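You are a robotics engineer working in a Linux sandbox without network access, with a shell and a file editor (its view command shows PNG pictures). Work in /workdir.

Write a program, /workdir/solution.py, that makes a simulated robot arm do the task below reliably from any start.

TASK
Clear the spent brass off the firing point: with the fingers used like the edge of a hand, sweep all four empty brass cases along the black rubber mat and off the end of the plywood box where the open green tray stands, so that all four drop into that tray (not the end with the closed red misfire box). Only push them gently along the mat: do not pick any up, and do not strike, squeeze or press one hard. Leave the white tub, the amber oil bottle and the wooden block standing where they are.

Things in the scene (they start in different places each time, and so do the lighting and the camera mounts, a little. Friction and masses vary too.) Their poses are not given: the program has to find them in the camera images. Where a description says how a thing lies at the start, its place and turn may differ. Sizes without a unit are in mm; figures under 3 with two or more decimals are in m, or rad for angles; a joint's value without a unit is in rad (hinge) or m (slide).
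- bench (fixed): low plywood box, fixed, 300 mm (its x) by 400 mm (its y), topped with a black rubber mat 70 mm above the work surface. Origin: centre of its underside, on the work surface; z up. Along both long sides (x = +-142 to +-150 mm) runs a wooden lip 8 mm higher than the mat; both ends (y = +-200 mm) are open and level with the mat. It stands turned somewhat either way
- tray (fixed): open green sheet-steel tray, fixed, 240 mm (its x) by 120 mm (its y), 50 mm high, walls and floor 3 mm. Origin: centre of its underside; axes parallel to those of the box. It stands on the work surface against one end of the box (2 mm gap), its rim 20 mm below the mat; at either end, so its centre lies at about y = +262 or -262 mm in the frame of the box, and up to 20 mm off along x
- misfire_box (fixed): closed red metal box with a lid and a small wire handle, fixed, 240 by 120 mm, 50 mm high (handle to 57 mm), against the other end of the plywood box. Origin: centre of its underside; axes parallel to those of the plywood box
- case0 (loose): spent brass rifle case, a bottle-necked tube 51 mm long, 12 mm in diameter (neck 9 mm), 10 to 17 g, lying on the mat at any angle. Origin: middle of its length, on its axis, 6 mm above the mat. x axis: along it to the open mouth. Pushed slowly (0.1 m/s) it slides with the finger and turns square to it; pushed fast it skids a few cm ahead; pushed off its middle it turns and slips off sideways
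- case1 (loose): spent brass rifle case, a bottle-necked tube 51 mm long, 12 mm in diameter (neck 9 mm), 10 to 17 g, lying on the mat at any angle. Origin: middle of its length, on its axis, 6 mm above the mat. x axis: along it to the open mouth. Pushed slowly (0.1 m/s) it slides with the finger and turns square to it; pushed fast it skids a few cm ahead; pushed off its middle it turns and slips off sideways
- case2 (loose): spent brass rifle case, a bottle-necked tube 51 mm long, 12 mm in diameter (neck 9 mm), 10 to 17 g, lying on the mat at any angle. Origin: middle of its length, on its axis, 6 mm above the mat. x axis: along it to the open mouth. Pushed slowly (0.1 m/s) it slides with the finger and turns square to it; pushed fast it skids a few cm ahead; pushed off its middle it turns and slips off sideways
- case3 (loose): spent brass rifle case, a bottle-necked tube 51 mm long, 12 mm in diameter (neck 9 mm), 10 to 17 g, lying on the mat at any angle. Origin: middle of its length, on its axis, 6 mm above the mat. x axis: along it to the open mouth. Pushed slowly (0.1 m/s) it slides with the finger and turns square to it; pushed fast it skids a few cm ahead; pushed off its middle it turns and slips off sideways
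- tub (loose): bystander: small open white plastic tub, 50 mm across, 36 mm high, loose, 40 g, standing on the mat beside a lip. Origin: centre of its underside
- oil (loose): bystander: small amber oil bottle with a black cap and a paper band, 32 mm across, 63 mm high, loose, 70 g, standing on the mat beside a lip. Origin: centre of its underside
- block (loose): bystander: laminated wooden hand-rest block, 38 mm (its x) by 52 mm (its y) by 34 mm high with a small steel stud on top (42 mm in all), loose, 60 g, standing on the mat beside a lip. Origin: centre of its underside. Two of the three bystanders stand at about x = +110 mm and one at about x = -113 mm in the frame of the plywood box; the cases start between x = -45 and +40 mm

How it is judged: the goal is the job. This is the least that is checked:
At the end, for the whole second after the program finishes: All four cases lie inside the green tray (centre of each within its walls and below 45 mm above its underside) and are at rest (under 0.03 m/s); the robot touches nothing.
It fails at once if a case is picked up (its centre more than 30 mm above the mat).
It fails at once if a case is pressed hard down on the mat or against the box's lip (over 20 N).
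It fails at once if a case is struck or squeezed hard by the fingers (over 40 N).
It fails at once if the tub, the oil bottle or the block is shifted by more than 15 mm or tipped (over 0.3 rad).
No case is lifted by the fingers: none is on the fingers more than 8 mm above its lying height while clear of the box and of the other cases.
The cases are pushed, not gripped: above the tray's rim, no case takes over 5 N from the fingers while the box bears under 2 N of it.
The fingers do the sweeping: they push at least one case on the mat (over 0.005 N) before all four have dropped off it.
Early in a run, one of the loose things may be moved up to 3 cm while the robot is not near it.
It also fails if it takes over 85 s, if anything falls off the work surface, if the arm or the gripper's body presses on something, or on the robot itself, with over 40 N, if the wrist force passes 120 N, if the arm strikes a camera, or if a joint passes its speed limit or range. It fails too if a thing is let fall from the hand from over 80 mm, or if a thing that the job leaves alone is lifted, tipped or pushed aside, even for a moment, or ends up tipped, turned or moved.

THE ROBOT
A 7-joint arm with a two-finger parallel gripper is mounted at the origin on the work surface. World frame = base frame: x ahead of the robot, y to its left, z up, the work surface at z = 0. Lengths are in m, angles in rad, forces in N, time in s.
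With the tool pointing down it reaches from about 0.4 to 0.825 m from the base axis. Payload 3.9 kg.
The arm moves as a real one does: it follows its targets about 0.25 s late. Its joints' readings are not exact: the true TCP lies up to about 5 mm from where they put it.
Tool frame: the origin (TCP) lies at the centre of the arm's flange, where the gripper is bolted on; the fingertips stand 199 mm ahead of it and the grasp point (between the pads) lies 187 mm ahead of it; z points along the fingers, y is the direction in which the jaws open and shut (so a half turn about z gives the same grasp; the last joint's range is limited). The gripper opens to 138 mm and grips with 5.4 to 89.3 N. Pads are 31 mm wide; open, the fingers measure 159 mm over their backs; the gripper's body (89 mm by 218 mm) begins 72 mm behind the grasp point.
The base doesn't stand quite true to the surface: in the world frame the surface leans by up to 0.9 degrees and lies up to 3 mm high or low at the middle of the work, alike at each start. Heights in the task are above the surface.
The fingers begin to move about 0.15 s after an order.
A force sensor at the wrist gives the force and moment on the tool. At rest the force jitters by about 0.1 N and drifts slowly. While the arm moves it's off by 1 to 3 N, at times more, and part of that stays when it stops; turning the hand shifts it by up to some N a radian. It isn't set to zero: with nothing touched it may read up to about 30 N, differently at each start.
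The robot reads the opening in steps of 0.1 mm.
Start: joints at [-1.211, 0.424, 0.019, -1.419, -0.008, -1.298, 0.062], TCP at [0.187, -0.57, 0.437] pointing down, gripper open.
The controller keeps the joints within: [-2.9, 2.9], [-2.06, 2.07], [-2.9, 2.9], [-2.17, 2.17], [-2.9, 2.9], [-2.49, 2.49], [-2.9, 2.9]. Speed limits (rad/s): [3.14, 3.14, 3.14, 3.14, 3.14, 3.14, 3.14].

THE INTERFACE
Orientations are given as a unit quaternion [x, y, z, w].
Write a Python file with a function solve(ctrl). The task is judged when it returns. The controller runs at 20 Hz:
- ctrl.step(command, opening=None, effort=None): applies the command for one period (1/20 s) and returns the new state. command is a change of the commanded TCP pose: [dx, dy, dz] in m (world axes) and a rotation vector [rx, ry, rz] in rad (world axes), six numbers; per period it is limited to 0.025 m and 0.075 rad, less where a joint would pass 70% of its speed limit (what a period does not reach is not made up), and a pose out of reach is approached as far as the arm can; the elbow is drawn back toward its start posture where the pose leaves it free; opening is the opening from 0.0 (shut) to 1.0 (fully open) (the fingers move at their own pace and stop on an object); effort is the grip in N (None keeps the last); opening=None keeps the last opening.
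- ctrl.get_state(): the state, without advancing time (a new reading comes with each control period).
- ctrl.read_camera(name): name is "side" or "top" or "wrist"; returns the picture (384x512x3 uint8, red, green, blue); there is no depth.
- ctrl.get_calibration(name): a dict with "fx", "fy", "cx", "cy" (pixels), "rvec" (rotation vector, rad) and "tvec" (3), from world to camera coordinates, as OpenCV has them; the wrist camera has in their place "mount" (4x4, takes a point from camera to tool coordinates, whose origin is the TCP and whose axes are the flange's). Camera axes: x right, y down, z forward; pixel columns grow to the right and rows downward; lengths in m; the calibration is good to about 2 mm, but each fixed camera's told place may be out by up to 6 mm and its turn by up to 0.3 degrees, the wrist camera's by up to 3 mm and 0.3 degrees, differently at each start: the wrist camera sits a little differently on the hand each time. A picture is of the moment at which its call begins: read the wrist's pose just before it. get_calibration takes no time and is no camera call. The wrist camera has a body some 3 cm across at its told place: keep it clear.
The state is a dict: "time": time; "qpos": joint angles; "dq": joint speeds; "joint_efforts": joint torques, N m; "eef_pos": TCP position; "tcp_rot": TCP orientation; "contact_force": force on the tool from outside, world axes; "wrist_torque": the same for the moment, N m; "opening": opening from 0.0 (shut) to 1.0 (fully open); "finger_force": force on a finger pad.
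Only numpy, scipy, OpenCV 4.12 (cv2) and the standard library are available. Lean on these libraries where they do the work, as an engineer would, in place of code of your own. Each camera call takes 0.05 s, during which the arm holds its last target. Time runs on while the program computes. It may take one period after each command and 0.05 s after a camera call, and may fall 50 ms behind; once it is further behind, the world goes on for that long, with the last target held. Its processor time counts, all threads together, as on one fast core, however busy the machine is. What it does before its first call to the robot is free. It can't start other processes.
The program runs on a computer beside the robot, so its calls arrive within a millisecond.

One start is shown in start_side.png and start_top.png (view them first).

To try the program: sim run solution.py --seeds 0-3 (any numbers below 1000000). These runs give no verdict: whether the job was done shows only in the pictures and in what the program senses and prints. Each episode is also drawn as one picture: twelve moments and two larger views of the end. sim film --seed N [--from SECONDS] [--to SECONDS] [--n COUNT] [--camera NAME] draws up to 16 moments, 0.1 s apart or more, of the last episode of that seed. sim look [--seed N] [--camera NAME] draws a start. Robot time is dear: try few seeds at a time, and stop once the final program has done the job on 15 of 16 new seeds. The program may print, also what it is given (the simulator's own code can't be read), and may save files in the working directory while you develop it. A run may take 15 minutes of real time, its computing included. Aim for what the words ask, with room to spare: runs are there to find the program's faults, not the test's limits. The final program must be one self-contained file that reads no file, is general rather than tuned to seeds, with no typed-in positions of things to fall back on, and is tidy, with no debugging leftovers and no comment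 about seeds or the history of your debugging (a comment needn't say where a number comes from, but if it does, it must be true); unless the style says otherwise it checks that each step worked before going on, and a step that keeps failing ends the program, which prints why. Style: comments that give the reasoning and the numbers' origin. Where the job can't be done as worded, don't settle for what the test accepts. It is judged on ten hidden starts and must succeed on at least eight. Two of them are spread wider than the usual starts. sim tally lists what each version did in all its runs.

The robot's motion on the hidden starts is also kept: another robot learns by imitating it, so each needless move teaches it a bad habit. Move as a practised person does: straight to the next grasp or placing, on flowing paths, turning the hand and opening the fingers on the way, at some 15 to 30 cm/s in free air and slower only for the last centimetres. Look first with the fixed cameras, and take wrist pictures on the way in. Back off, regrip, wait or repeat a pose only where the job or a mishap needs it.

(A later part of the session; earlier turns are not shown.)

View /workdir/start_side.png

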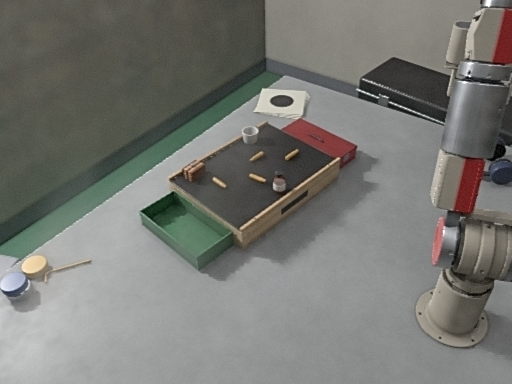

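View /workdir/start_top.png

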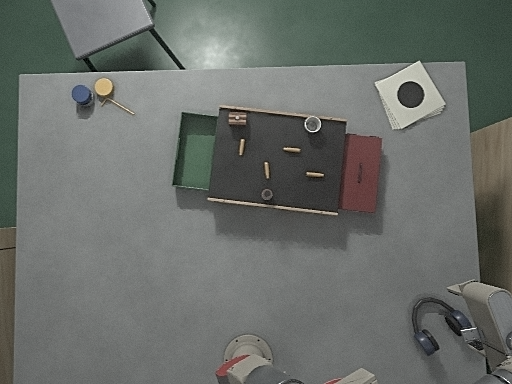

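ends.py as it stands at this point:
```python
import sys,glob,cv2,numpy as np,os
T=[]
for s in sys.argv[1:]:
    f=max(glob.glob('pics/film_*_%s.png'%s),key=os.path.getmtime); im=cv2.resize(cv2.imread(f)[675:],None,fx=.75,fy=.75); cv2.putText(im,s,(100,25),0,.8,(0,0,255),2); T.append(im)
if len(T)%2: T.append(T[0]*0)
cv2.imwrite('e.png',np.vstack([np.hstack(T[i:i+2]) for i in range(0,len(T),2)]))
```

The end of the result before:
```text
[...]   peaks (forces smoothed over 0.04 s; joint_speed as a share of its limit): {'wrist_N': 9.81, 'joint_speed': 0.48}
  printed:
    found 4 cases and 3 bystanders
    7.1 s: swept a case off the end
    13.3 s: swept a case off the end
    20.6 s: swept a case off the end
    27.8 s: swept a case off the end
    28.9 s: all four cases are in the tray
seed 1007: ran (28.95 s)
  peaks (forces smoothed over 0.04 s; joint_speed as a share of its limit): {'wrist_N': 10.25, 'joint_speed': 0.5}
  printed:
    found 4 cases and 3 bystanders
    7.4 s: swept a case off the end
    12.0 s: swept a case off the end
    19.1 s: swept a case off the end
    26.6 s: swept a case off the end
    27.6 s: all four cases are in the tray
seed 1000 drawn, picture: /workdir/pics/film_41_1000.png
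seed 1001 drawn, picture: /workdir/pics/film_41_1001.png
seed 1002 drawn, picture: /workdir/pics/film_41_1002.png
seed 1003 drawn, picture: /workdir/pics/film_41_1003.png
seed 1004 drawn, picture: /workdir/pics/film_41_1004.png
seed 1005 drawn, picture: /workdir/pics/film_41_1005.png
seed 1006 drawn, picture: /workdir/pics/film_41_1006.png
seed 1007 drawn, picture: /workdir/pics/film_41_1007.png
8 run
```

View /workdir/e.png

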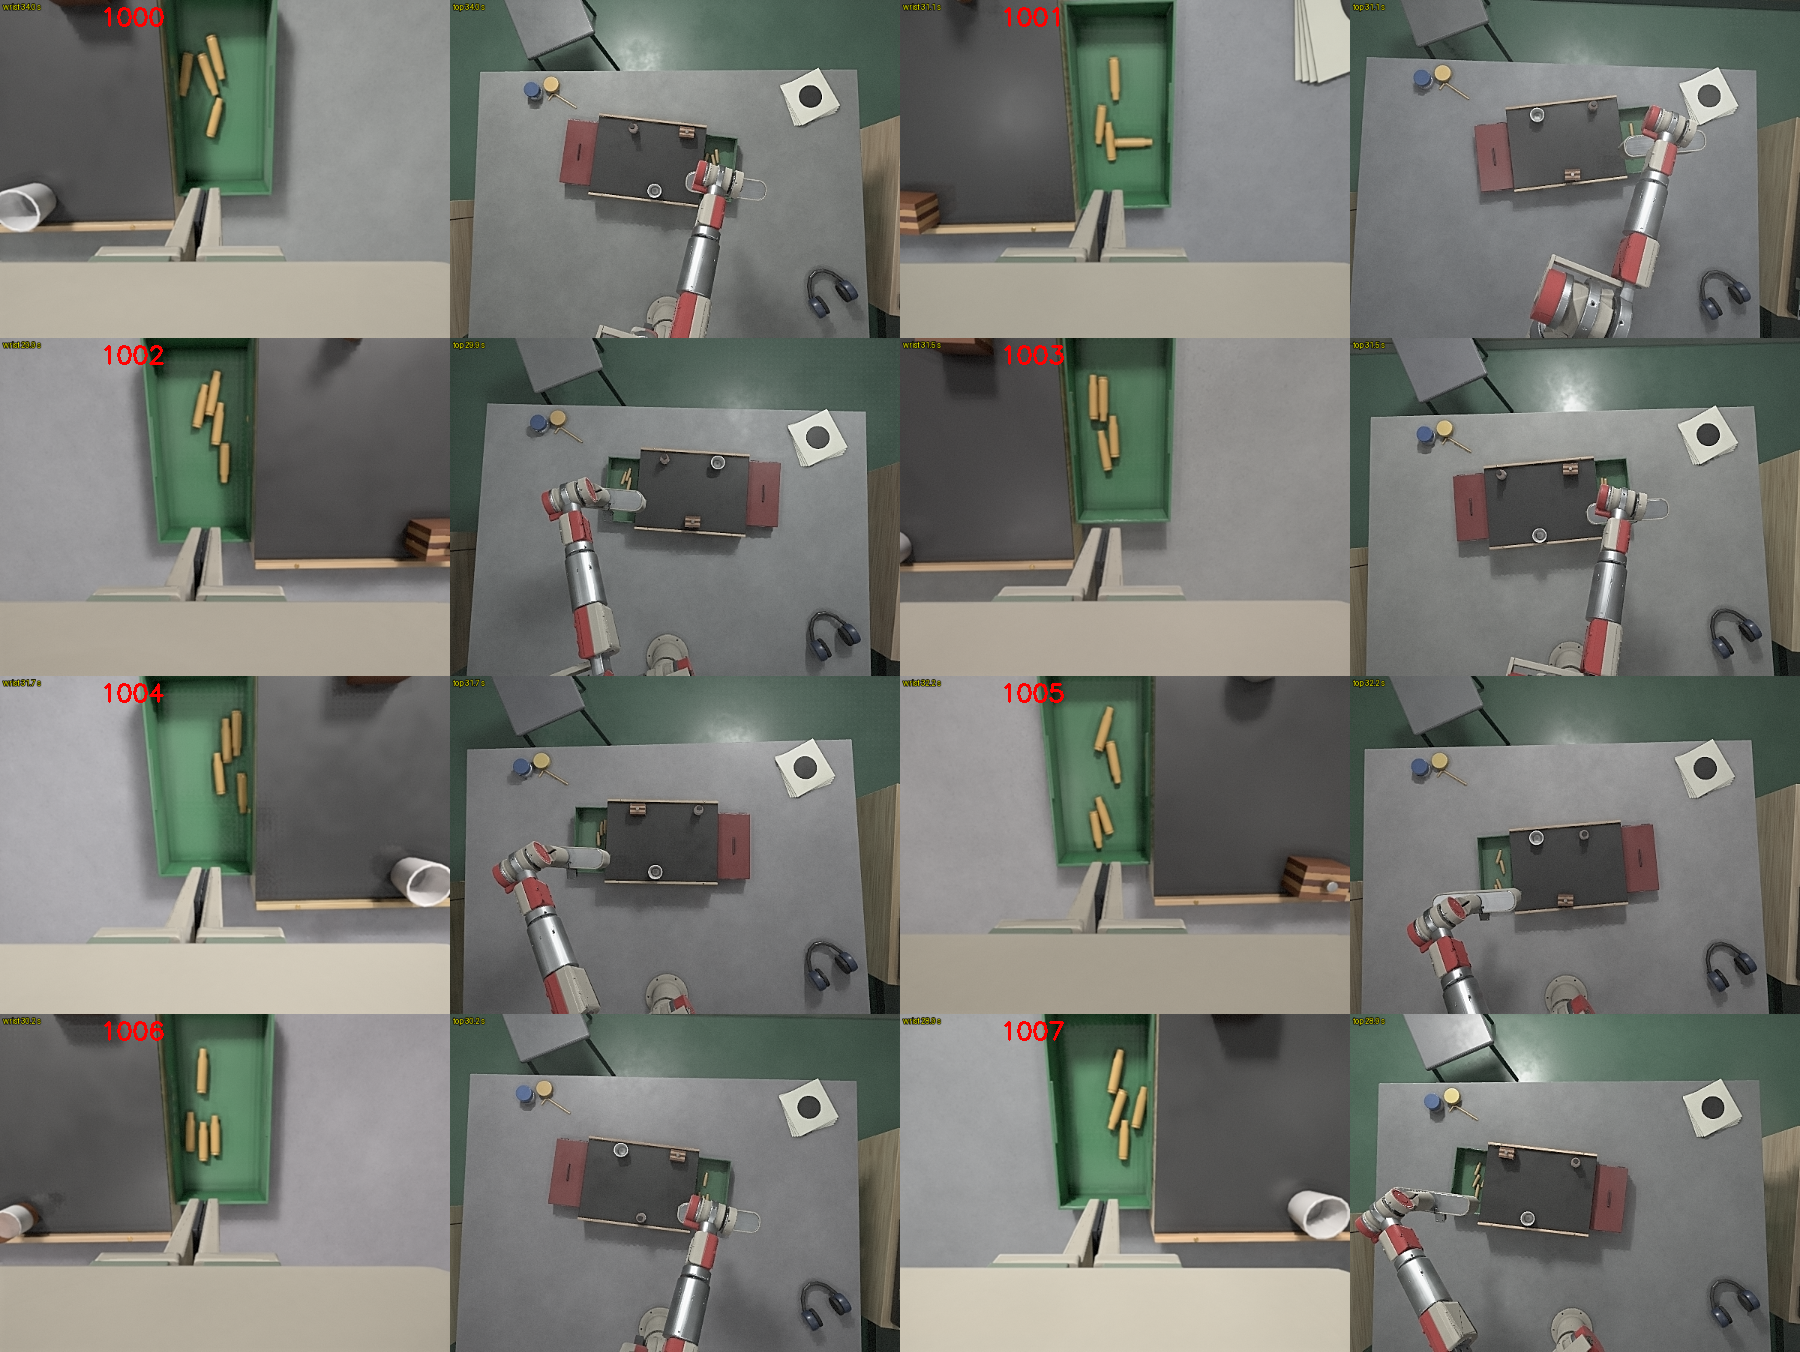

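```bash
cd /workdir && md5sum solution.py && sim run solution.py --seeds 1008-1015; python3 ends.py $(seq 1008 1015); sim tally | tail -40
```

```text
55f77185b42173781916823de6ea7b41  solution.py
seed 1008: ran (29.5 s)
  peaks (forces smoothed over 0.04 s; joint_speed as a share of its limit): {'wrist_N': 6.16, 'joint_speed': 0.25}
  printed:
    found 4 cases and 3 bystanders
    7.7 s: swept a case off the end
    12.9 s: swept a case off the end
    19.7 s: swept a case off the end
    27.1 s: swept a case off the end
    28.2 s: all four cases are in the tray
seed 1009: ran (34.26 s, 0.11 s of it while the program computed)
  peaks (forces smoothed over 0.04 s; joint_speed as a share of its limit): {'wrist_N': 6.29, 'joint_speed': 0.49}
  printed:
    found 4 cases and 3 bystanders
    8.7 s: swept a case off the end
    15.3 s: swept a case off the end
    24.0 s: swept a case off the end
    26.9 s: nudged a case into the open
    31.8 s: swept a case off the end
    33.0 s: all four cases are in the tray
seed 1010: ran (30.25 s, 0.15 s of it while the program computed)
  peaks (forces smoothed over 0.04 s; joint_speed as a share of its limit): {'wrist_N': 8.41, 'joint_speed': 0.5}
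  printed:
    found 4 cases and 3 bystanders
    7.5 s: swept a case off the end
    13.1 s: swept a case off the end
    19.8 s: swept a case off the end
    27.9 s: swept a case off the end
    28.9 s: all four cases are in the tray
seed 1011: ran (30.47 s, 0.22 s of it while the program computed)
  peaks (forces smoothed over 0.04 s; joint_speed as a share of its limit): {'wrist_N': 10.16, 'joint_speed': 0.49}
  printed:
    found 4 cases and 3 bystanders
    7.1 s: swept a case off the end
    12.7 s: swept a case off the end
    19.3 s: swept a case off the end
    28.1 s: swept a case off the end
    29.2 s: all four cases are in the tray
seed 1012: ran (30.25 s)
  peaks (forces smoothed over 0.04 s; joint_speed as a share of its limit): {'wrist_N': 9.27, 'joint_speed': 0.26}
  printed:
    found 4 cases and 3 bystanders
    7.0 s: swept a case off the end
    12.1 s: swept a case off the end
    19.9 s: swept a case off the end
    27.9 s: swept a case off the end
    28.9 s: all four cases are in the tray
seed 1013: ran (28.65 s)
  peaks (forces smoothed over 0.04 s; joint_speed as a share of its limit): {'wrist_N': 6.84, 'joint_speed': 0.48}
  printed:
    found 4 cases and 3 bystanders
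    6.5 s: swept a case off the end
    11.2 s: swept a case off the end
    17.2 s: swept a case off the end
    26.2 s: swept a case off the end
    27.4 s: all four cases are in the tray
seed 1014: ran (30.2 s)
  peaks (forces smoothed over 0.04 s; joint_speed as a share of its limit): {'wrist_N': 9.26, 'joint_speed': 0.5}
  printed:
    found 4 cases and 3 bystanders
    7.5 s: swept a case off the end
    13.1 s: swept a case off the end
    20.6 s: swept a case off the end
    27.8 s: swept a case off the end
    28.9 s: all four cases are in the tray
seed 1015: ran (39.4 s, 0.15 s of it while the program computed)
  peaks (forces smoothed over 0.04 s; joint_speed as a share of its limit): {'wrist_N': 5.35, 'joint_speed': 0.47}
  printed:
    found 4 cases and 3 bystanders
    6.9 s: swept a case off the end
    13.8 s: swept a case off the end
    18.7 s: the case slipped off the finger
    22.9 s: the case slipped off the finger
    26.2 s: swept a case off the end
    30.6 s: the case slipped off the finger
    37.0 s: swept a case off the end
    38.1 s: all four cases are in the tray
seed 1008 drawn, picture: /workdir/pics/film_49_1008.png
seed 1009 drawn, picture: /workdir/pics/film_49_1009.png
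seed 1010 drawn, picture: /workdir/pics/film_49_1010.png
seed 1011 drawn, picture: /workdir/pics/film_49_1011.png
seed 1012 drawn, picture: /workdir/pics/film_49_1012.png
seed 1013 drawn, picture: /workdir/pics/film_49_1013.png
seed 1014 drawn, picture: /workdir/pics/film_49_1014.png
seed 1015 drawn, picture: /workdir/pics/film_49_1015.png
8 run
version 1, probe.py: 2 runs, on seeds 0-1; peak wrist force 3 N, highest fall 0 mm, largest shift of a thing to be left alone 0 mm
version 2, probe2.py: 1 runs, on seeds 1; peak wrist force 24 N, highest fall 0 mm, largest shift of a thing to be left alone 0 mm
version 3, probe3.py: 1 runs, on seeds 1; peak wrist force 3 N, highest fall 0 mm, largest shift of a thing to be left alone 0 mm
version 4, dev.py: 2 runs, on seeds 0-1; peak wrist force 54 N, highest fall 49 mm, largest shift of a thing to be left alone 0 mm
version 5, dev.py: 3 runs, on seeds 1,5,8; peak wrist force 11 N, highest fall 47 mm, largest shift of a thing to be left alone 0 mm
version 6, dev.py: 13 runs, on seeds 1,5,8,16,28-29,35,37,49; peak wrist force 11 N, highest fall 50 mm, largest shift of a thing to be left alone 10 mm
version 7, dev.py: 4 runs, on seeds 28-29,100-101; peak wrist force 9 N, highest fall 49 mm, largest shift of a thing to be left alone 0 mm
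version 8, devp.py: 4 runs, on seeds 29,102-104; peak wrist force 10 N, highest fall 49 mm, largest shift of a thing to be left alone 0 mm
version 9, probe4.py: 1 runs, on seeds 1; peak wrist force 3 N, highest fall 0 mm, largest shift of a thing to be left alone 0 mm
version 10, dev.py: 2 runs, on seeds 29,246; peak wrist force 12 N, highest fall 50 mm, largest shift of a thing to be left alone 0 mm
version 11, solution.py as it stands: 16 runs, on seeds 1000-1015; peak wrist force 10 N, highest fall 52 mm, largest shift of a thing to be left alone 0 mm
```

View /workdir/e.png

```bash
cd /workdir && sim film --seed 1015 --from 16 --to 31 --n 16 --camera wrist; grep -nE "seed|debug|open\(|pickle|imwrite" solution.py; grep -n -B4 -A2 "^LEAN" solution.py; grep -n "^import\|^from" solution.py
```

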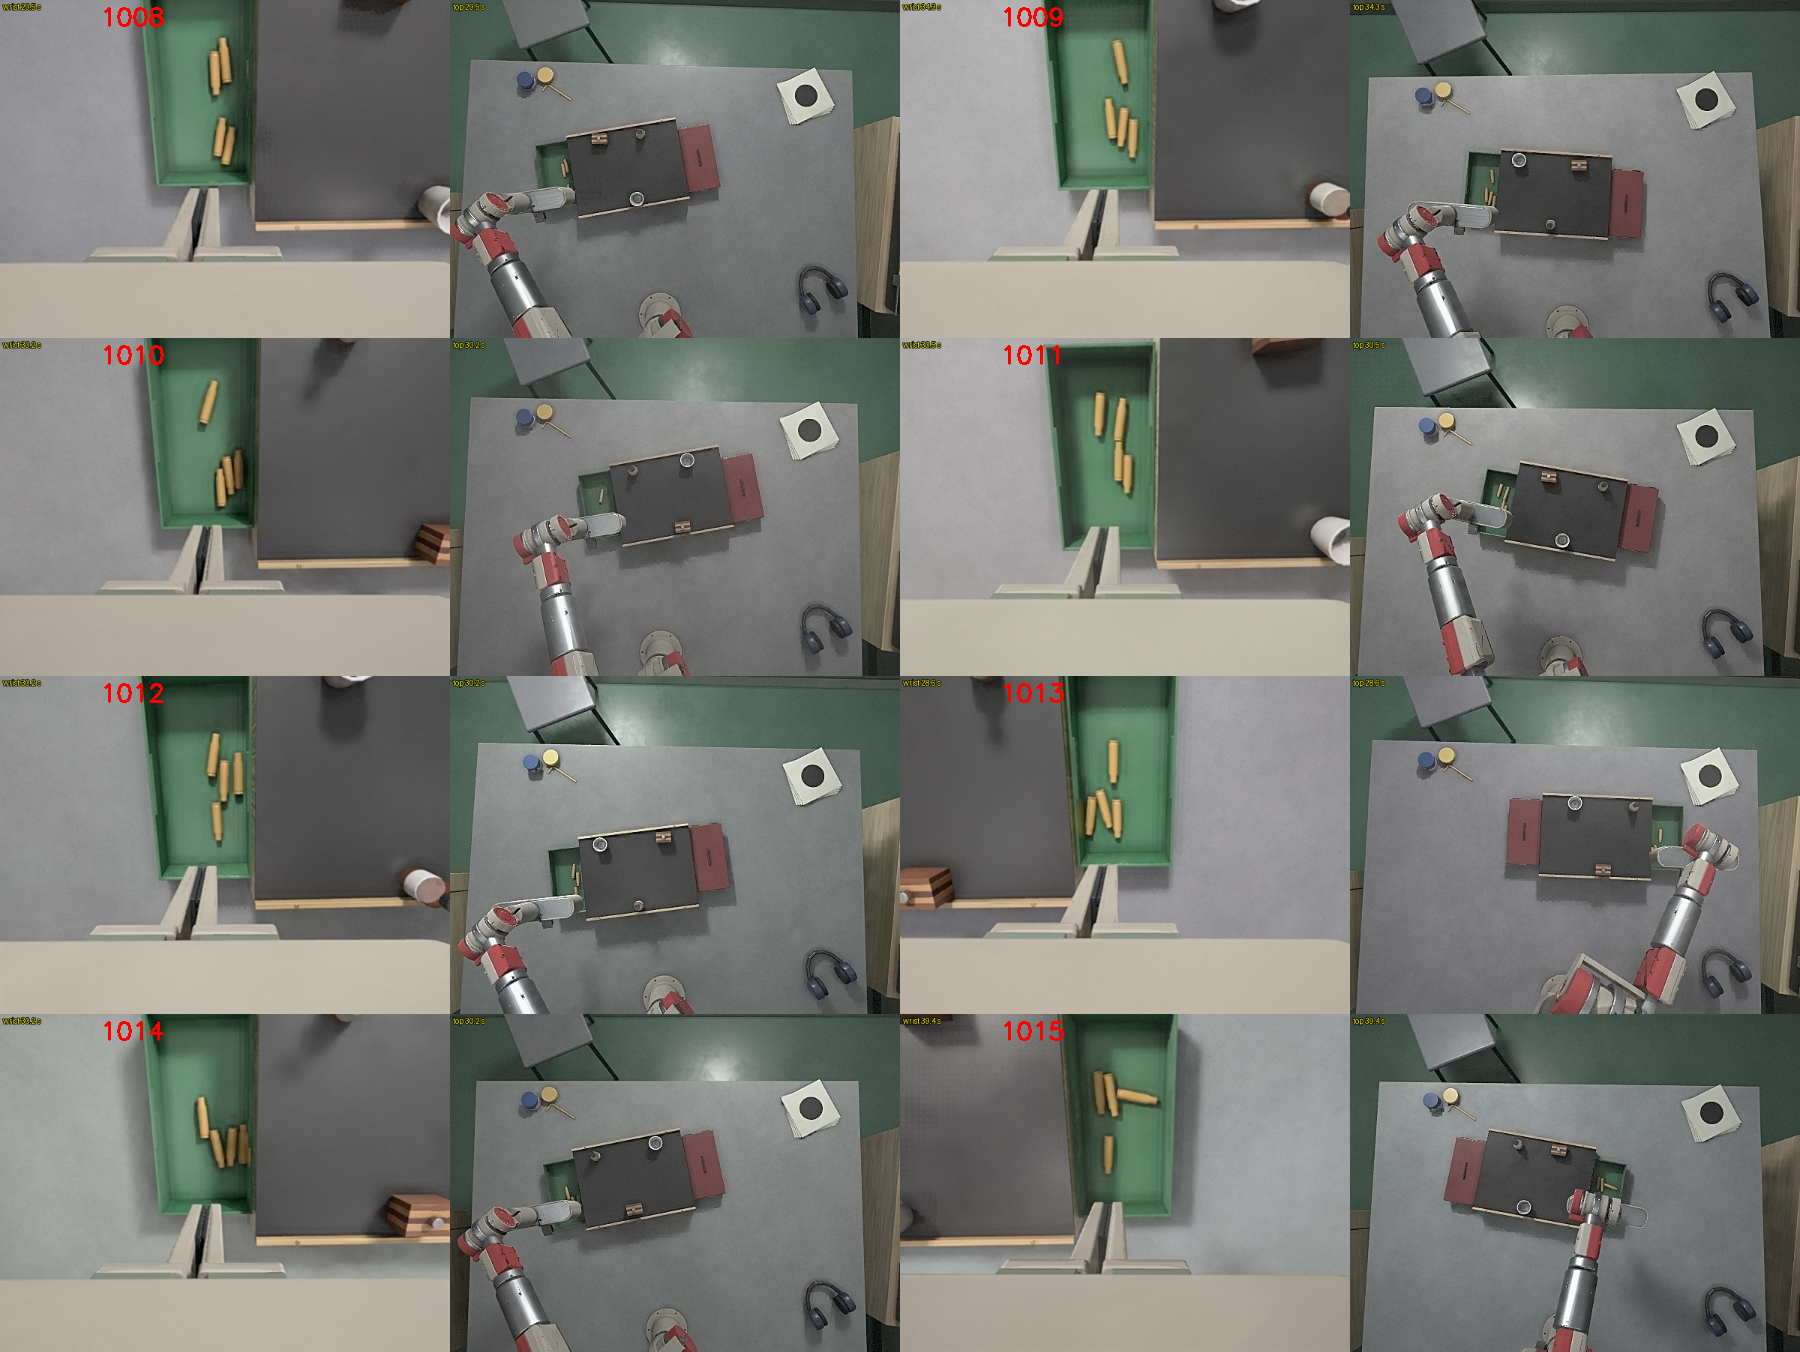

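```text
picture: /workdir/pics/part_0_1015.png
39-TIME_LIMIT = 85.0
40-
41-# The surface's lean (dz/dx, dz/dy), which is alike at each start, from a plane fitted to
42-# fingertip touches across the mat. It is worth about 1 mm over a stroke.
43:LEAN = np.array([0.0058, -0.0031])
44-# A case rests on its 40 mm body, not its neck, so it drags behind the middle of its length.
45-HEFT_OFFSET = 0.005
17:from dataclasses import astuple, dataclass, replace
19:import cv2
20:import numpy as np
21:from scipy import ndimage, optimize
22:from scipy.spatial.transform import Rotation
```

View /workdir/pics/part_0_1015.png

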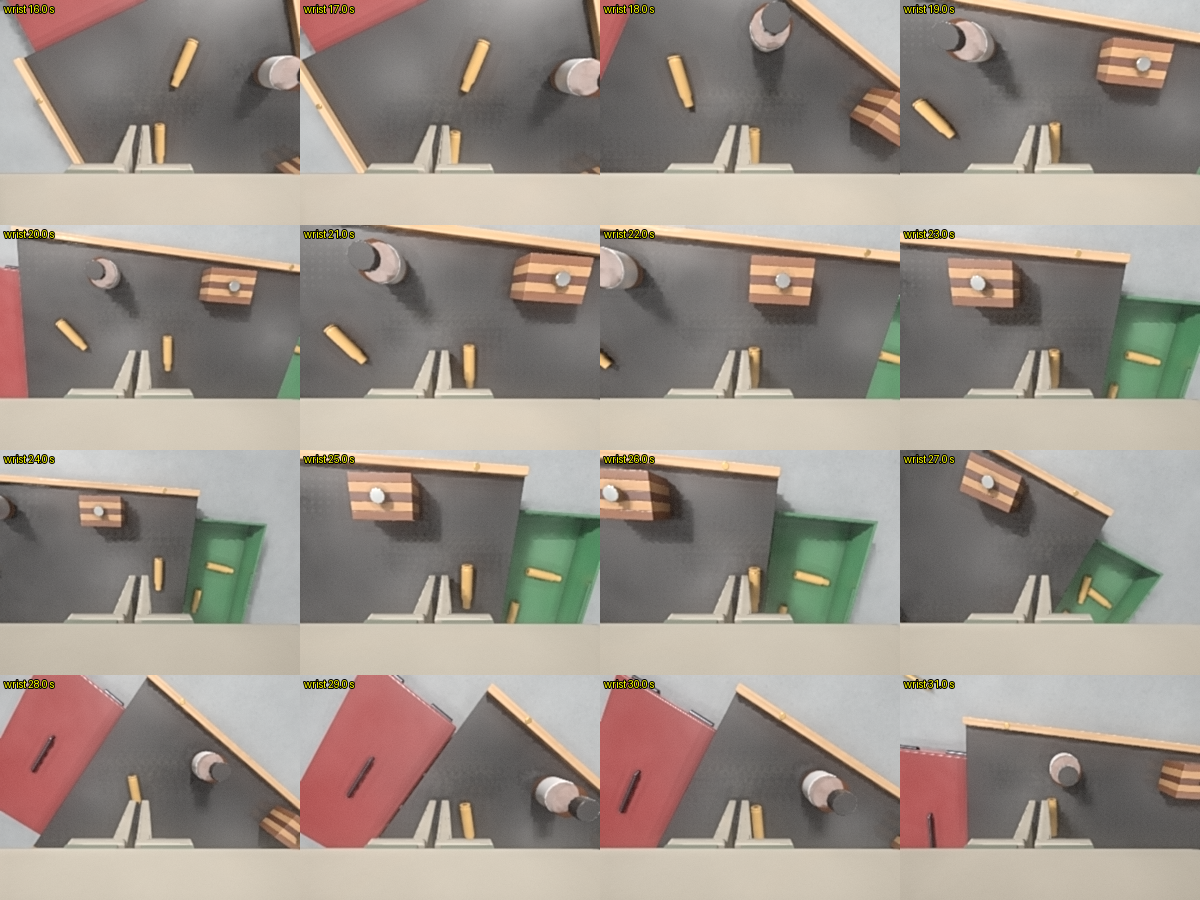

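```bash
cd /workdir && sim film --seed 1000 --from 9.5 --to 12.5 --n 16 --camera wrist; grep -n "slipped" solution.py; sed -n '/^class Follower/,/^class [A-Z][a-z]*[^r]:/p' solution.py | head -150; grep -n -A22 "def brass" solution.py
```

```text
picture: /workdir/pics/part_1_1000.png
1045:            return "the case slipped off the finger"
class Follower:
    """Runs a stroke's course, and bends it to where the wrist camera shows the case."""

    def __init__(self, scene, stroke, time):
        self.scene = scene
        self.course = stroke.course.advanced(-stroke.gap)
        self.planned_radius = float(stroke.course.radius)
        self.speed = 0.0
        self.offset = -float(self.course.bias)  # of the case's heft, left of the fingers' centre
        self.skew = 0.0                         # of the case to the finger's face
        self.drift = 0.0                        # to the left, per unit of travel
        self.sidestep = self.wanted_sidestep = 0.0
        self.misses = 0
        self.past = []
        self.note(time)

    def note(self, time):
        self.past.append((time, *self.course.place, self.sidestep, self.course.travel))

    def advance(self, dt):
        # Slower in a turn or with the case askew, as a correction takes 0.4 s to act: 3.5 cm/s
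        # in the tightest turn, where the wrist then turns at 0.8 rad/s.
        slowing = abs(self.course.curvature) / 14 + 5 * abs(self.drift)
        top_speed = PUSH_SPEED / (1 + min(slowing, 2))
        if self.course.travel < SEATING:
            top_speed = min(MEET_SPEED, top_speed + 1.5 * max(-self.course.travel, 0))
        self.speed += np.clip(top_speed - self.speed, -2 * PUSH_ACCEL * dt, PUSH_ACCEL * dt)
        self.course = self.course.advanced(self.speed * dt)
        # A case that lies askew rolls off sideways, and the finger goes with it.
        self.wanted_sidestep += self.drift * self.speed * dt
        aside = np.clip(self.wanted_sidestep - self.sidestep, -SIDE_SPEED * dt, SIDE_SPEED * dt)
        self.course.place = self.course.place + aside * unit(self.course.heading + np.pi / 2)
        self.sidestep += aside

    def watch(self, arm):
        """Look for the case near where it last lay. Returns a reason to stop, or None."""
        scene, course = self.scene, self.course
        arm.read(arm.ctrl.get_state())
        time, tip, forward = arm.time, arm.tip[:2], scene.yaw + arm.measured_yaw - scene.tool_yaw(0)
        left = unit(forward + np.pi / 2)
        square = forward + course.neck_side * np.pi / 2     # the case's yaw when flat on the face
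        # The search spans from against the face to 3 cm ahead, which covers the landing gap.
        guess = tip + 0.024 * unit(forward) + self.offset * left + HEFT_OFFSET * unit(square)
        case = match_case(arm.look("wrist"), scene.mat_height(tip), guess,
                          square + self.skew + np.radians(np.arange(-18, 19, 3)), 0.022)
        if case is not None:
            self.offset, self.skew = (case.heft - tip) @ left, case.yaw - square
        lost = case is None or abs(self.offset) > FACE_HALF + 0.010 or abs(self.skew) > 0.6
        self.misses = self.misses + 1 if lost else 0
        if self.misses == 2:
            return "the case slipped off the finger"
        if case is None:
            return None

        # The picture shows the outcome of what was commanded one lag ago, so compare the case
        # with where the course had it then. The dead bands are the match's grain. A case askew
        # rides on the face's outer edge, which in a turn runs faster than its middle.
        times, *columns = np.array(self.past).T
        *place, sidestep, travel = (np.interp(time - LAG, times, column) for column in columns)
        error = (case.heft - scene.to_world(np.array(place))) @ left
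        self.drift = 1.2 * np.tan(beyond(self.skew, 0.035)) if travel > SEATING else 0.0
        self.wanted_sidestep = (sidestep + beyond(error, 0.0005)
                                + self.drift * (course.travel - travel))
        # Ease the turn for a case that lags it by over 8 degrees, until it has caught up.
        behind = -self.skew * np.sign(course.curvature) if travel > 3 * SEATING else 0.0
        course.radius = np.interp(behind, (0.14, 0.35), (self.planned_radius, EASED_RADIUS))
        return self.trouble_ahead() if abs(self.sidestep) > 0.005 else None

    def trouble_ahead(self):
        """Why the next 3 cm of a stroke that has left its plan must not be made, or None."""
        course = self.course
        ends = np.outer((-1, 1), unit(self.skew + np.pi / 2)) * CASE_HALF
        for _ in range(5):
            points = np.vstack([carry(FINGER_OUTLINE, course.hand, course.heading),
                                carry(ends, course.place, course.heading)])
            if self.scene.bystander_distance(points).min() < 0.005:
                return "the stroke was straying towards a bystander"
            # The middle of the case must drop well inside the tray's side wall.
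            if (course.place[0] > MAT_END - 0.03
                    and abs(course.place[1]) > TRAY_HALF_WIDTH - TRAY_OFFSET - 0.012):
                return "the stroke was straying wide of the tray"
            course = course.advanced(0.0075)
        return None


def push(arm, scene, stroke):
    """Make the stroke. Returns what went wrong, or None."""
    follower = Follower(scene, stroke, arm.time)
    extra_height = min(arm.target[2] - scene.mat_height(stroke.landing) - SWEEP_HEIGHT,
                       LANDING_EXTRA)
    forces = [arm.force]
    began = looked_at = arm.time
    course = follower.course
    while course.place[0] < MAT_END + RUN_OUT if stroke.to_tray else course.travel < NUDGE_LENGTH:
        follower.advance(arm.dt)
        course = follower.course
        hand = scene.to_world(course.hand)
        height = SWEEP_HEIGHT + np.interp(arm.time - began, (0.2, 0.7), (extra_height, 0))
        arm.send(np.r_[hand, scene.mat_height(hand) + height],
                 stroke.yaw + course.heading - stroke.course.heading, arm.LOW)
        follower.note(arm.time)

        # Fingertips that are down on the rubber are not pressing on a case, and soon lift.
        forces.append(arm.force)
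        brushing = arm.tip[2] < scene.mat_height(hand) + 0.001
        if np.linalg.norm(arm.force - np.median(forces[-20:], axis=0)) > JAM_FORCE * (1 + brushing):
            return "the fingers met resistance"

        # Watch more often in a turn, and not once the case is about to tip over the edge.
        steady = abs(course.curvature) < 3 and abs(follower.skew) < 0.07
        if (stroke.to_tray and course.travel > -0.004 and course.place[0] < MAT_END
                and arm.time > looked_at + (0.32 if steady else 0.17)):
            looked_at = arm.time
            if trouble := follower.watch(arm):
                return trouble
    return None


def rise(arm, scene, height):
    """Straight up from where the hand can stop, to this height over the mat."""
    place = arm.target[:2] + arm.velocity[:2] * 0.1
    arm.move(np.r_[place, scene.mat_height(place) + height], arm.yaw)


def search_mat(arm, scene):
    """Look for cases on the mat with all three cameras; the arm hides some from each."""
    for name in "top", "side":
        for case in scene.cases_from_afar(arm.look(name)):
            if all(np.linalg.norm(case.centre - known.centre) > 0.025 for known in scene.cases):
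                scene.cases.append(case)
    scene.update(arm.look("wrist"), arm.tip[:2], arm.time)


def withdraw(arm, scene):
    """Up and away over the robot's side of the tray, so that the wrist camera sees into it."""
    yaw = scene.tool_yaw(0)
    place = scene.to_world(np.array([TRAY_MIDDLE - 0.01, 0])) - 0.075 * unit(yaw)
    place = limited(place, REACH[1])
    if scene.to_mat(arm.target[:2])[0] < MAT_END:
        rise(arm, scene, OVER_HEIGHT)
    arm.move(np.r_[place, scene.mat_height(place) + 0.11], yaw)


def inspect_tray(arm, scene):
    """Wait until the brass in the tray lies still. Returns how many cases' worth is in view."""
    half = np.array([TRAY_HALF_DEPTH - 0.002, TRAY_HALF_WIDTH + TRAY_OFFSET])
    grid = Grid(scene.to_world(np.array([TRAY_MIDDLE, 0])), scene.yaw, -half, half, 0.0015)
    z = scene.mat_height(grid.origin) - MAT_Z + TRAY_FLOOR_Z + CASE_RADIUS
    could_be = None
    for _ in range(12):
201:def brass_mask(picture, view, grid):
202-    """The cameras blur colour more than brightness, so colour only selects, and the outline
203-    comes from the red channel."""
204-    ridge = ridges(view[..., 0], grid) * yellow_mask(picture, view)
205-    return (ridge > 25) & (ridge > 0.35 * cv2.dilate(ridge, disc(0.013, grid)))
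206-
207-
208-@dataclass
209-class Case:
210-    centre: np.ndarray      # world
211-    yaw: float              # world, from base to mouth (only the wrist camera tells which)
212-    seen_at: float = -1.0   # time of the wrist picture it comes from, if any
213-    shown: float = 1.0      # share of it that the picture showed
214-
215-    @property
216-    def heft(self):
217-        """The point behind which a push moves the case without turning it."""
218-        return self.centre - HEFT_OFFSET * unit(self.yaw)
219-
220-    def spine(self, count):
221-        return self.centre + np.linspace(-CASE_HALF, CASE_HALF, count)[:, None] * unit(self.yaw)
222-
223-
```

View /workdir/pics/part_1_1000.png

```bash
cd /workdir && sed -n 175,300p solution.py; cat dev.py
```

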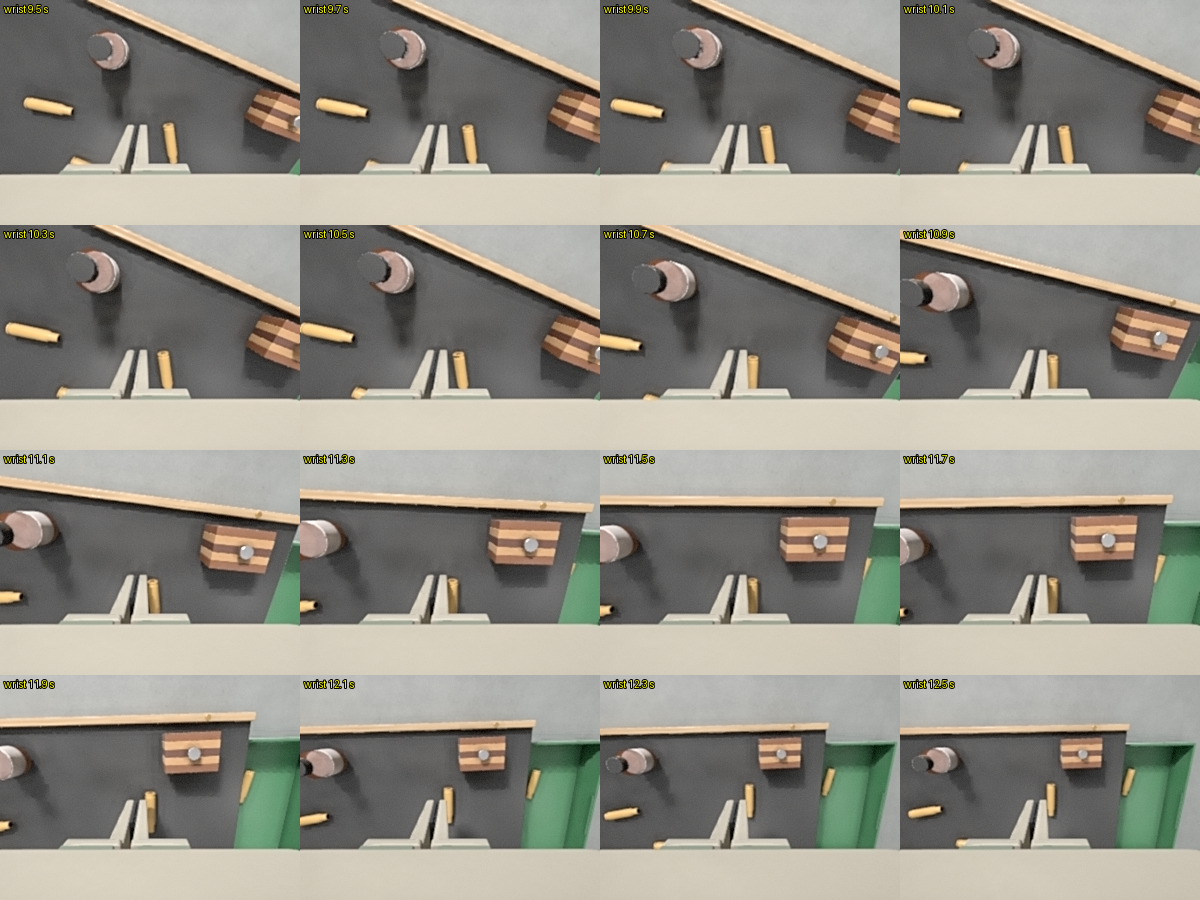

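```text
        (FACE_HALF - 0.001, FACE_OFFSET, FINGER_LENGTH)])
    first = round(row) - 8              # 8 pixels are 5 mm
    window = np.s_[first:first + 17, round(left):round(right)]
    edges = [np.abs(cv2.Sobel(image[window], cv2.CV_32F, 0, 1)).sum(axis=2) for image in images]
    seen_row = first + np.argmax(np.median(edges, axis=0).mean(axis=1))
    mount = np.array(told["mount"])
    mount[0, 3] += 0.001 * (seen_row - row) / (row_1mm - row)
    return {**told, "mount": mount}


def disc(diameter, grid):
    size = int(diameter / grid.cell) | 1
    return cv2.getStructuringElement(cv2.MORPH_ELLIPSE, (size, size))


def ridges(channel, grid):
    """By how much things under 25 mm wide, such as a case or a lip, exceed their surroundings."""
    size = int(0.025 / grid.cell) | 1
    return cv2.morphologyEx(channel, cv2.MORPH_TOPHAT, np.ones((size, size), np.uint8))


def yellow_mask(picture, view):
    hsv = cv2.cvtColor(cv2.blur(view, (3, 3)), cv2.COLOR_RGB2HSV)
    return cv2.inRange(hsv, (8, picture.brass_saturation, 40), (30, 255, 255)) > 0


def brass_mask(picture, view, grid):
    """The cameras blur colour more than brightness, so colour only selects, and the outline
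    comes from the red channel."""
    ridge = ridges(view[..., 0], grid) * yellow_mask(picture, view)
    return (ridge > 25) & (ridge > 0.35 * cv2.dilate(ridge, disc(0.013, grid)))


@dataclass
class Case:
    centre: np.ndarray      # world
    yaw: float              # world, from base to mouth (only the wrist camera tells which)
    seen_at: float = -1.0   # time of the wrist picture it comes from, if any
    shown: float = 1.0      # share of it that the picture showed

    @property
    def heft(self):
        """The point behind which a push moves the case without turning it."""
        return self.centre - HEFT_OFFSET * unit(self.yaw)

    def spine(self, count):
        return self.centre + np.linspace(-CASE_HALF, CASE_HALF, count)[:, None] * unit(self.yaw)


def fit_case(points):
    """The case whose outline these points (m) fill, or None if they are the wrong shape."""
    middle = points.mean(axis=0)
    variances, directions = np.linalg.eigh(np.cov(points.T))
    thickness, length = np.sqrt(12 * variances)     # of an evenly filled rectangle
    if not (0.038 < length < 0.062 and thickness < 0.019):
        return None
    axis = directions[:, 1]
    along = (points - middle) @ axis
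    low, high = np.percentile(along, (1, 99))
    # The neck is the end with less brass in its last 11 mm.
    to_mouth = axis if np.sum(along > high - 0.011) < np.sum(along < low + 0.011) else -axis
    return Case(middle + axis * (low + high) / 2, np.arctan2(to_mouth[1], to_mouth[0]))


def split_rods(points):
    """Share out the points (m) of a blob of touching cases, one 51 x 12 mm rod at a time."""
    rod_points = []
    angles = np.arange(0, np.pi, np.pi / 18)
    while len(rod_points) < CASE_COUNT and len(points) > 0:
        centres = points[::max(1, len(points) // 80)]
        offsets = (points[None] - centres[:, None]).astype(np.float32)
        inside = ((np.abs(offsets @ unit(angles).T.astype(np.float32)) < CASE_HALF + 0.001)
                  & (np.abs(offsets @ unit(angles + np.pi / 2).T.astype(np.float32))
                     < CASE_RADIUS))
        counts = inside.sum(axis=1)
        centre, angle = np.unravel_index(counts.argmax(), counts.shape)
        if rod_points and counts.max() < 0.5 * len(rod_points[0]):
            break
        rod_points.append(points[inside[centre, :, angle]])
        points = points[~inside[centre, :, angle]]
    return rod_points


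def find_cases(view, brass, valid, grid):
    """The cases that lie wholly inside the valid part of a flattened view, and not in the tray."""
    count, labels, stats, _ = cv2.connectedComponentsWithStats(brass.astype(np.uint8))
    inner = cv2.erode(valid.astype(np.uint8), np.ones((3, 3), np.uint8))
    case_area = 4 * CASE_HALF * CASE_RADIUS / grid.cell ** 2
    cases = []
    for label in range(1, count):
        area = stats[label, cv2.CC_STAT_AREA]
        # Longer than two cases end to end, it is an edge of the plywood.
        extent = stats[label, [cv2.CC_STAT_WIDTH, cv2.CC_STAT_HEIGHT]].max() * grid.cell
        if not 0.45 * case_area < area < 5 * case_area or extent > 4.4 * CASE_HALF:
            continue
        blob = labels == label
        red, green, blue = view[blob].mean(axis=0)
        # Hue, in sixths of the circle: brass is about 0.6, the wooden block about 0.4.
        if not inner[blob].all() or green - blue < 0.48 * (red - blue):
            continue
        around = view[(cv2.dilate(blob.astype(np.uint8), disc(0.014, grid)) > 0) & ~blob]
        if np.mean(around[:, 1] > 1.15 * around[:, 0]) > 0.4:       # on a green ground
            continue
        points = grid.world(np.argwhere(blob)[:, ::-1])
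        cases += map(fit_case, split_rods(points) if area > 1.5 * case_area else [points])
    return [case for case in cases if case is not None]


def match_case(picture, z, centre, yaws, play):
    """The best fit of a case's outline within play of centre, or None if none fits.

    Unlike find_cases this copes with a case that the fingers half hide, as hidden cells
    count neither for nor against.
    """
    reach, cell = 0.028, 0.001
    grid = Grid(centre, 0.0, np.full(2, -reach - play), np.full(2, reach + play), cell)
    view, valid = picture.flatten(grid, z + CASE_RADIUS)
    evidence = ((2 * brass_mask(picture, view, grid) - 1) * valid).astype(np.float32)
    size = round(reach / cell)
    offsets = np.dstack(np.mgrid[-size:size + 1, -size:size + 1][::-1]) * cell
    best = (0.0,)
    for yaw in yaws:
        along, across = offsets @ unit(yaw), offsets @ unit(yaw + np.pi / 2)
        radius = np.interp(along, (0.012, 0.016), (CASE_RADIUS, NECK_RADIUS))      # the shoulder
        outside = np.maximum(np.abs(across) - radius, np.abs(along) - CASE_HALF)
        shape = np.clip(0.5 - outside / cell, 0, 1).astype(np.float32)
import pickle, time, numpy as np, traceback
src=open('/workdir/solution.py').read()
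import types,sys
S=types.ModuleType('sol'); sys.modules['sol']=S; exec(compile(src,'solution.py','exec'),S.__dict__)
def solve(ctrl):
    L={'steps':[],'pics':[],'ev':[]}
    send,look=S.Arm.send,S.Arm.look
    def send2(self,*a,**k):
        send(self,*a,**k); L['steps'].append((self.time,self.target.copy(),self.yaw,self.tip.copy(),self.measured_yaw,self.force.copy(),self.trim.copy(),self.state['qpos'],self.rotation[:,2].copy()))
    def look2(self,n):
        t,tip,y=self.time,self.tip.copy(),self.measured_yaw; p=look(self,n); L['pics'].append((t,n,p.image,p.projection,tip,y,L.get('phase'))); return p
    S.Arm.send,S.Arm.look=send2,look2
    offs=[]; cf=S.Follower.watch
    def cf2(self,arm):
        r=cf(self,arm); offs.append('%.0f/%.0f'%(self.offset*1e3,np.degrees(self.skew))); return r
    S.Follower.watch=cf2
    def wrapf(name):
        f=getattr(S,name)
        def g(arm,scene,*a):
            L['phase']=name; t=arm.time; r=f(arm,scene,*a)
            if name=='approach' and r is not None:
                print('  %.1f plan case'%arm.time,(scene.to_mat(r.case.centre)*1e3).round(),'head %.0f cost %.1f'%(np.degrees(r.course.heading),r.cost),'age %.1f shown %.1f'%(arm.time-r.case.seen_at,r.case.shown),'shift',((scene.origin-scene.seen_origin)*1e3).round(1),'n',len(scene.cases),'moved %.0f'%(1e3*min(np.linalg.norm(r.case.centre-l.centre) for l in scene.landmarks)),'box',scene.origin.round(2),round(scene.yaw,2))
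            if name=='land' and r: print('  %.1f land'%arm.time,(scene.touch*1e3).round(1),'off',((arm.tip[:2]-a[0].landing)*1e3).round(1),'mount %.1f'%(1e3*(arm.calibration['wrist']['mount'][0,3]-arm.told_wrist['mount'][0,3])))
            if name=='push': print('    offs',' '.join(offs)); offs.clear()
            if name=='inspect_tray': print('  tray %.2f'%r)
            if name=='push' and r is None:
                h=[1e3*(s[3][2]-scene.mat_height(s[3][:2])) for s in L['steps'] if s[0]>t+.6]; print('    h %.1f..%.1f exit b %.0f'%(min(h),max(h),1e3*scene.to_mat(arm.tip[:2])[1]))
            L['ev'].append((name,t,arm.time,None)); L['touch']=scene.touch; L['cal']=arm.calibration; L['scene']=(scene.origin,scene.yaw,scene.bystanders); return r
        setattr(S,name,g)
    for n in ('approach','land','push','inspect_tray'): wrapf(n)
    try: S.solve(ctrl)
    except Exception: print(traceback.format_exc())
    fn='/workdir/d/r_%d.pkl'%(time.time_ns()%10**12//1000); pickle.dump(L,open(fn,'wb')); print(fn)
```

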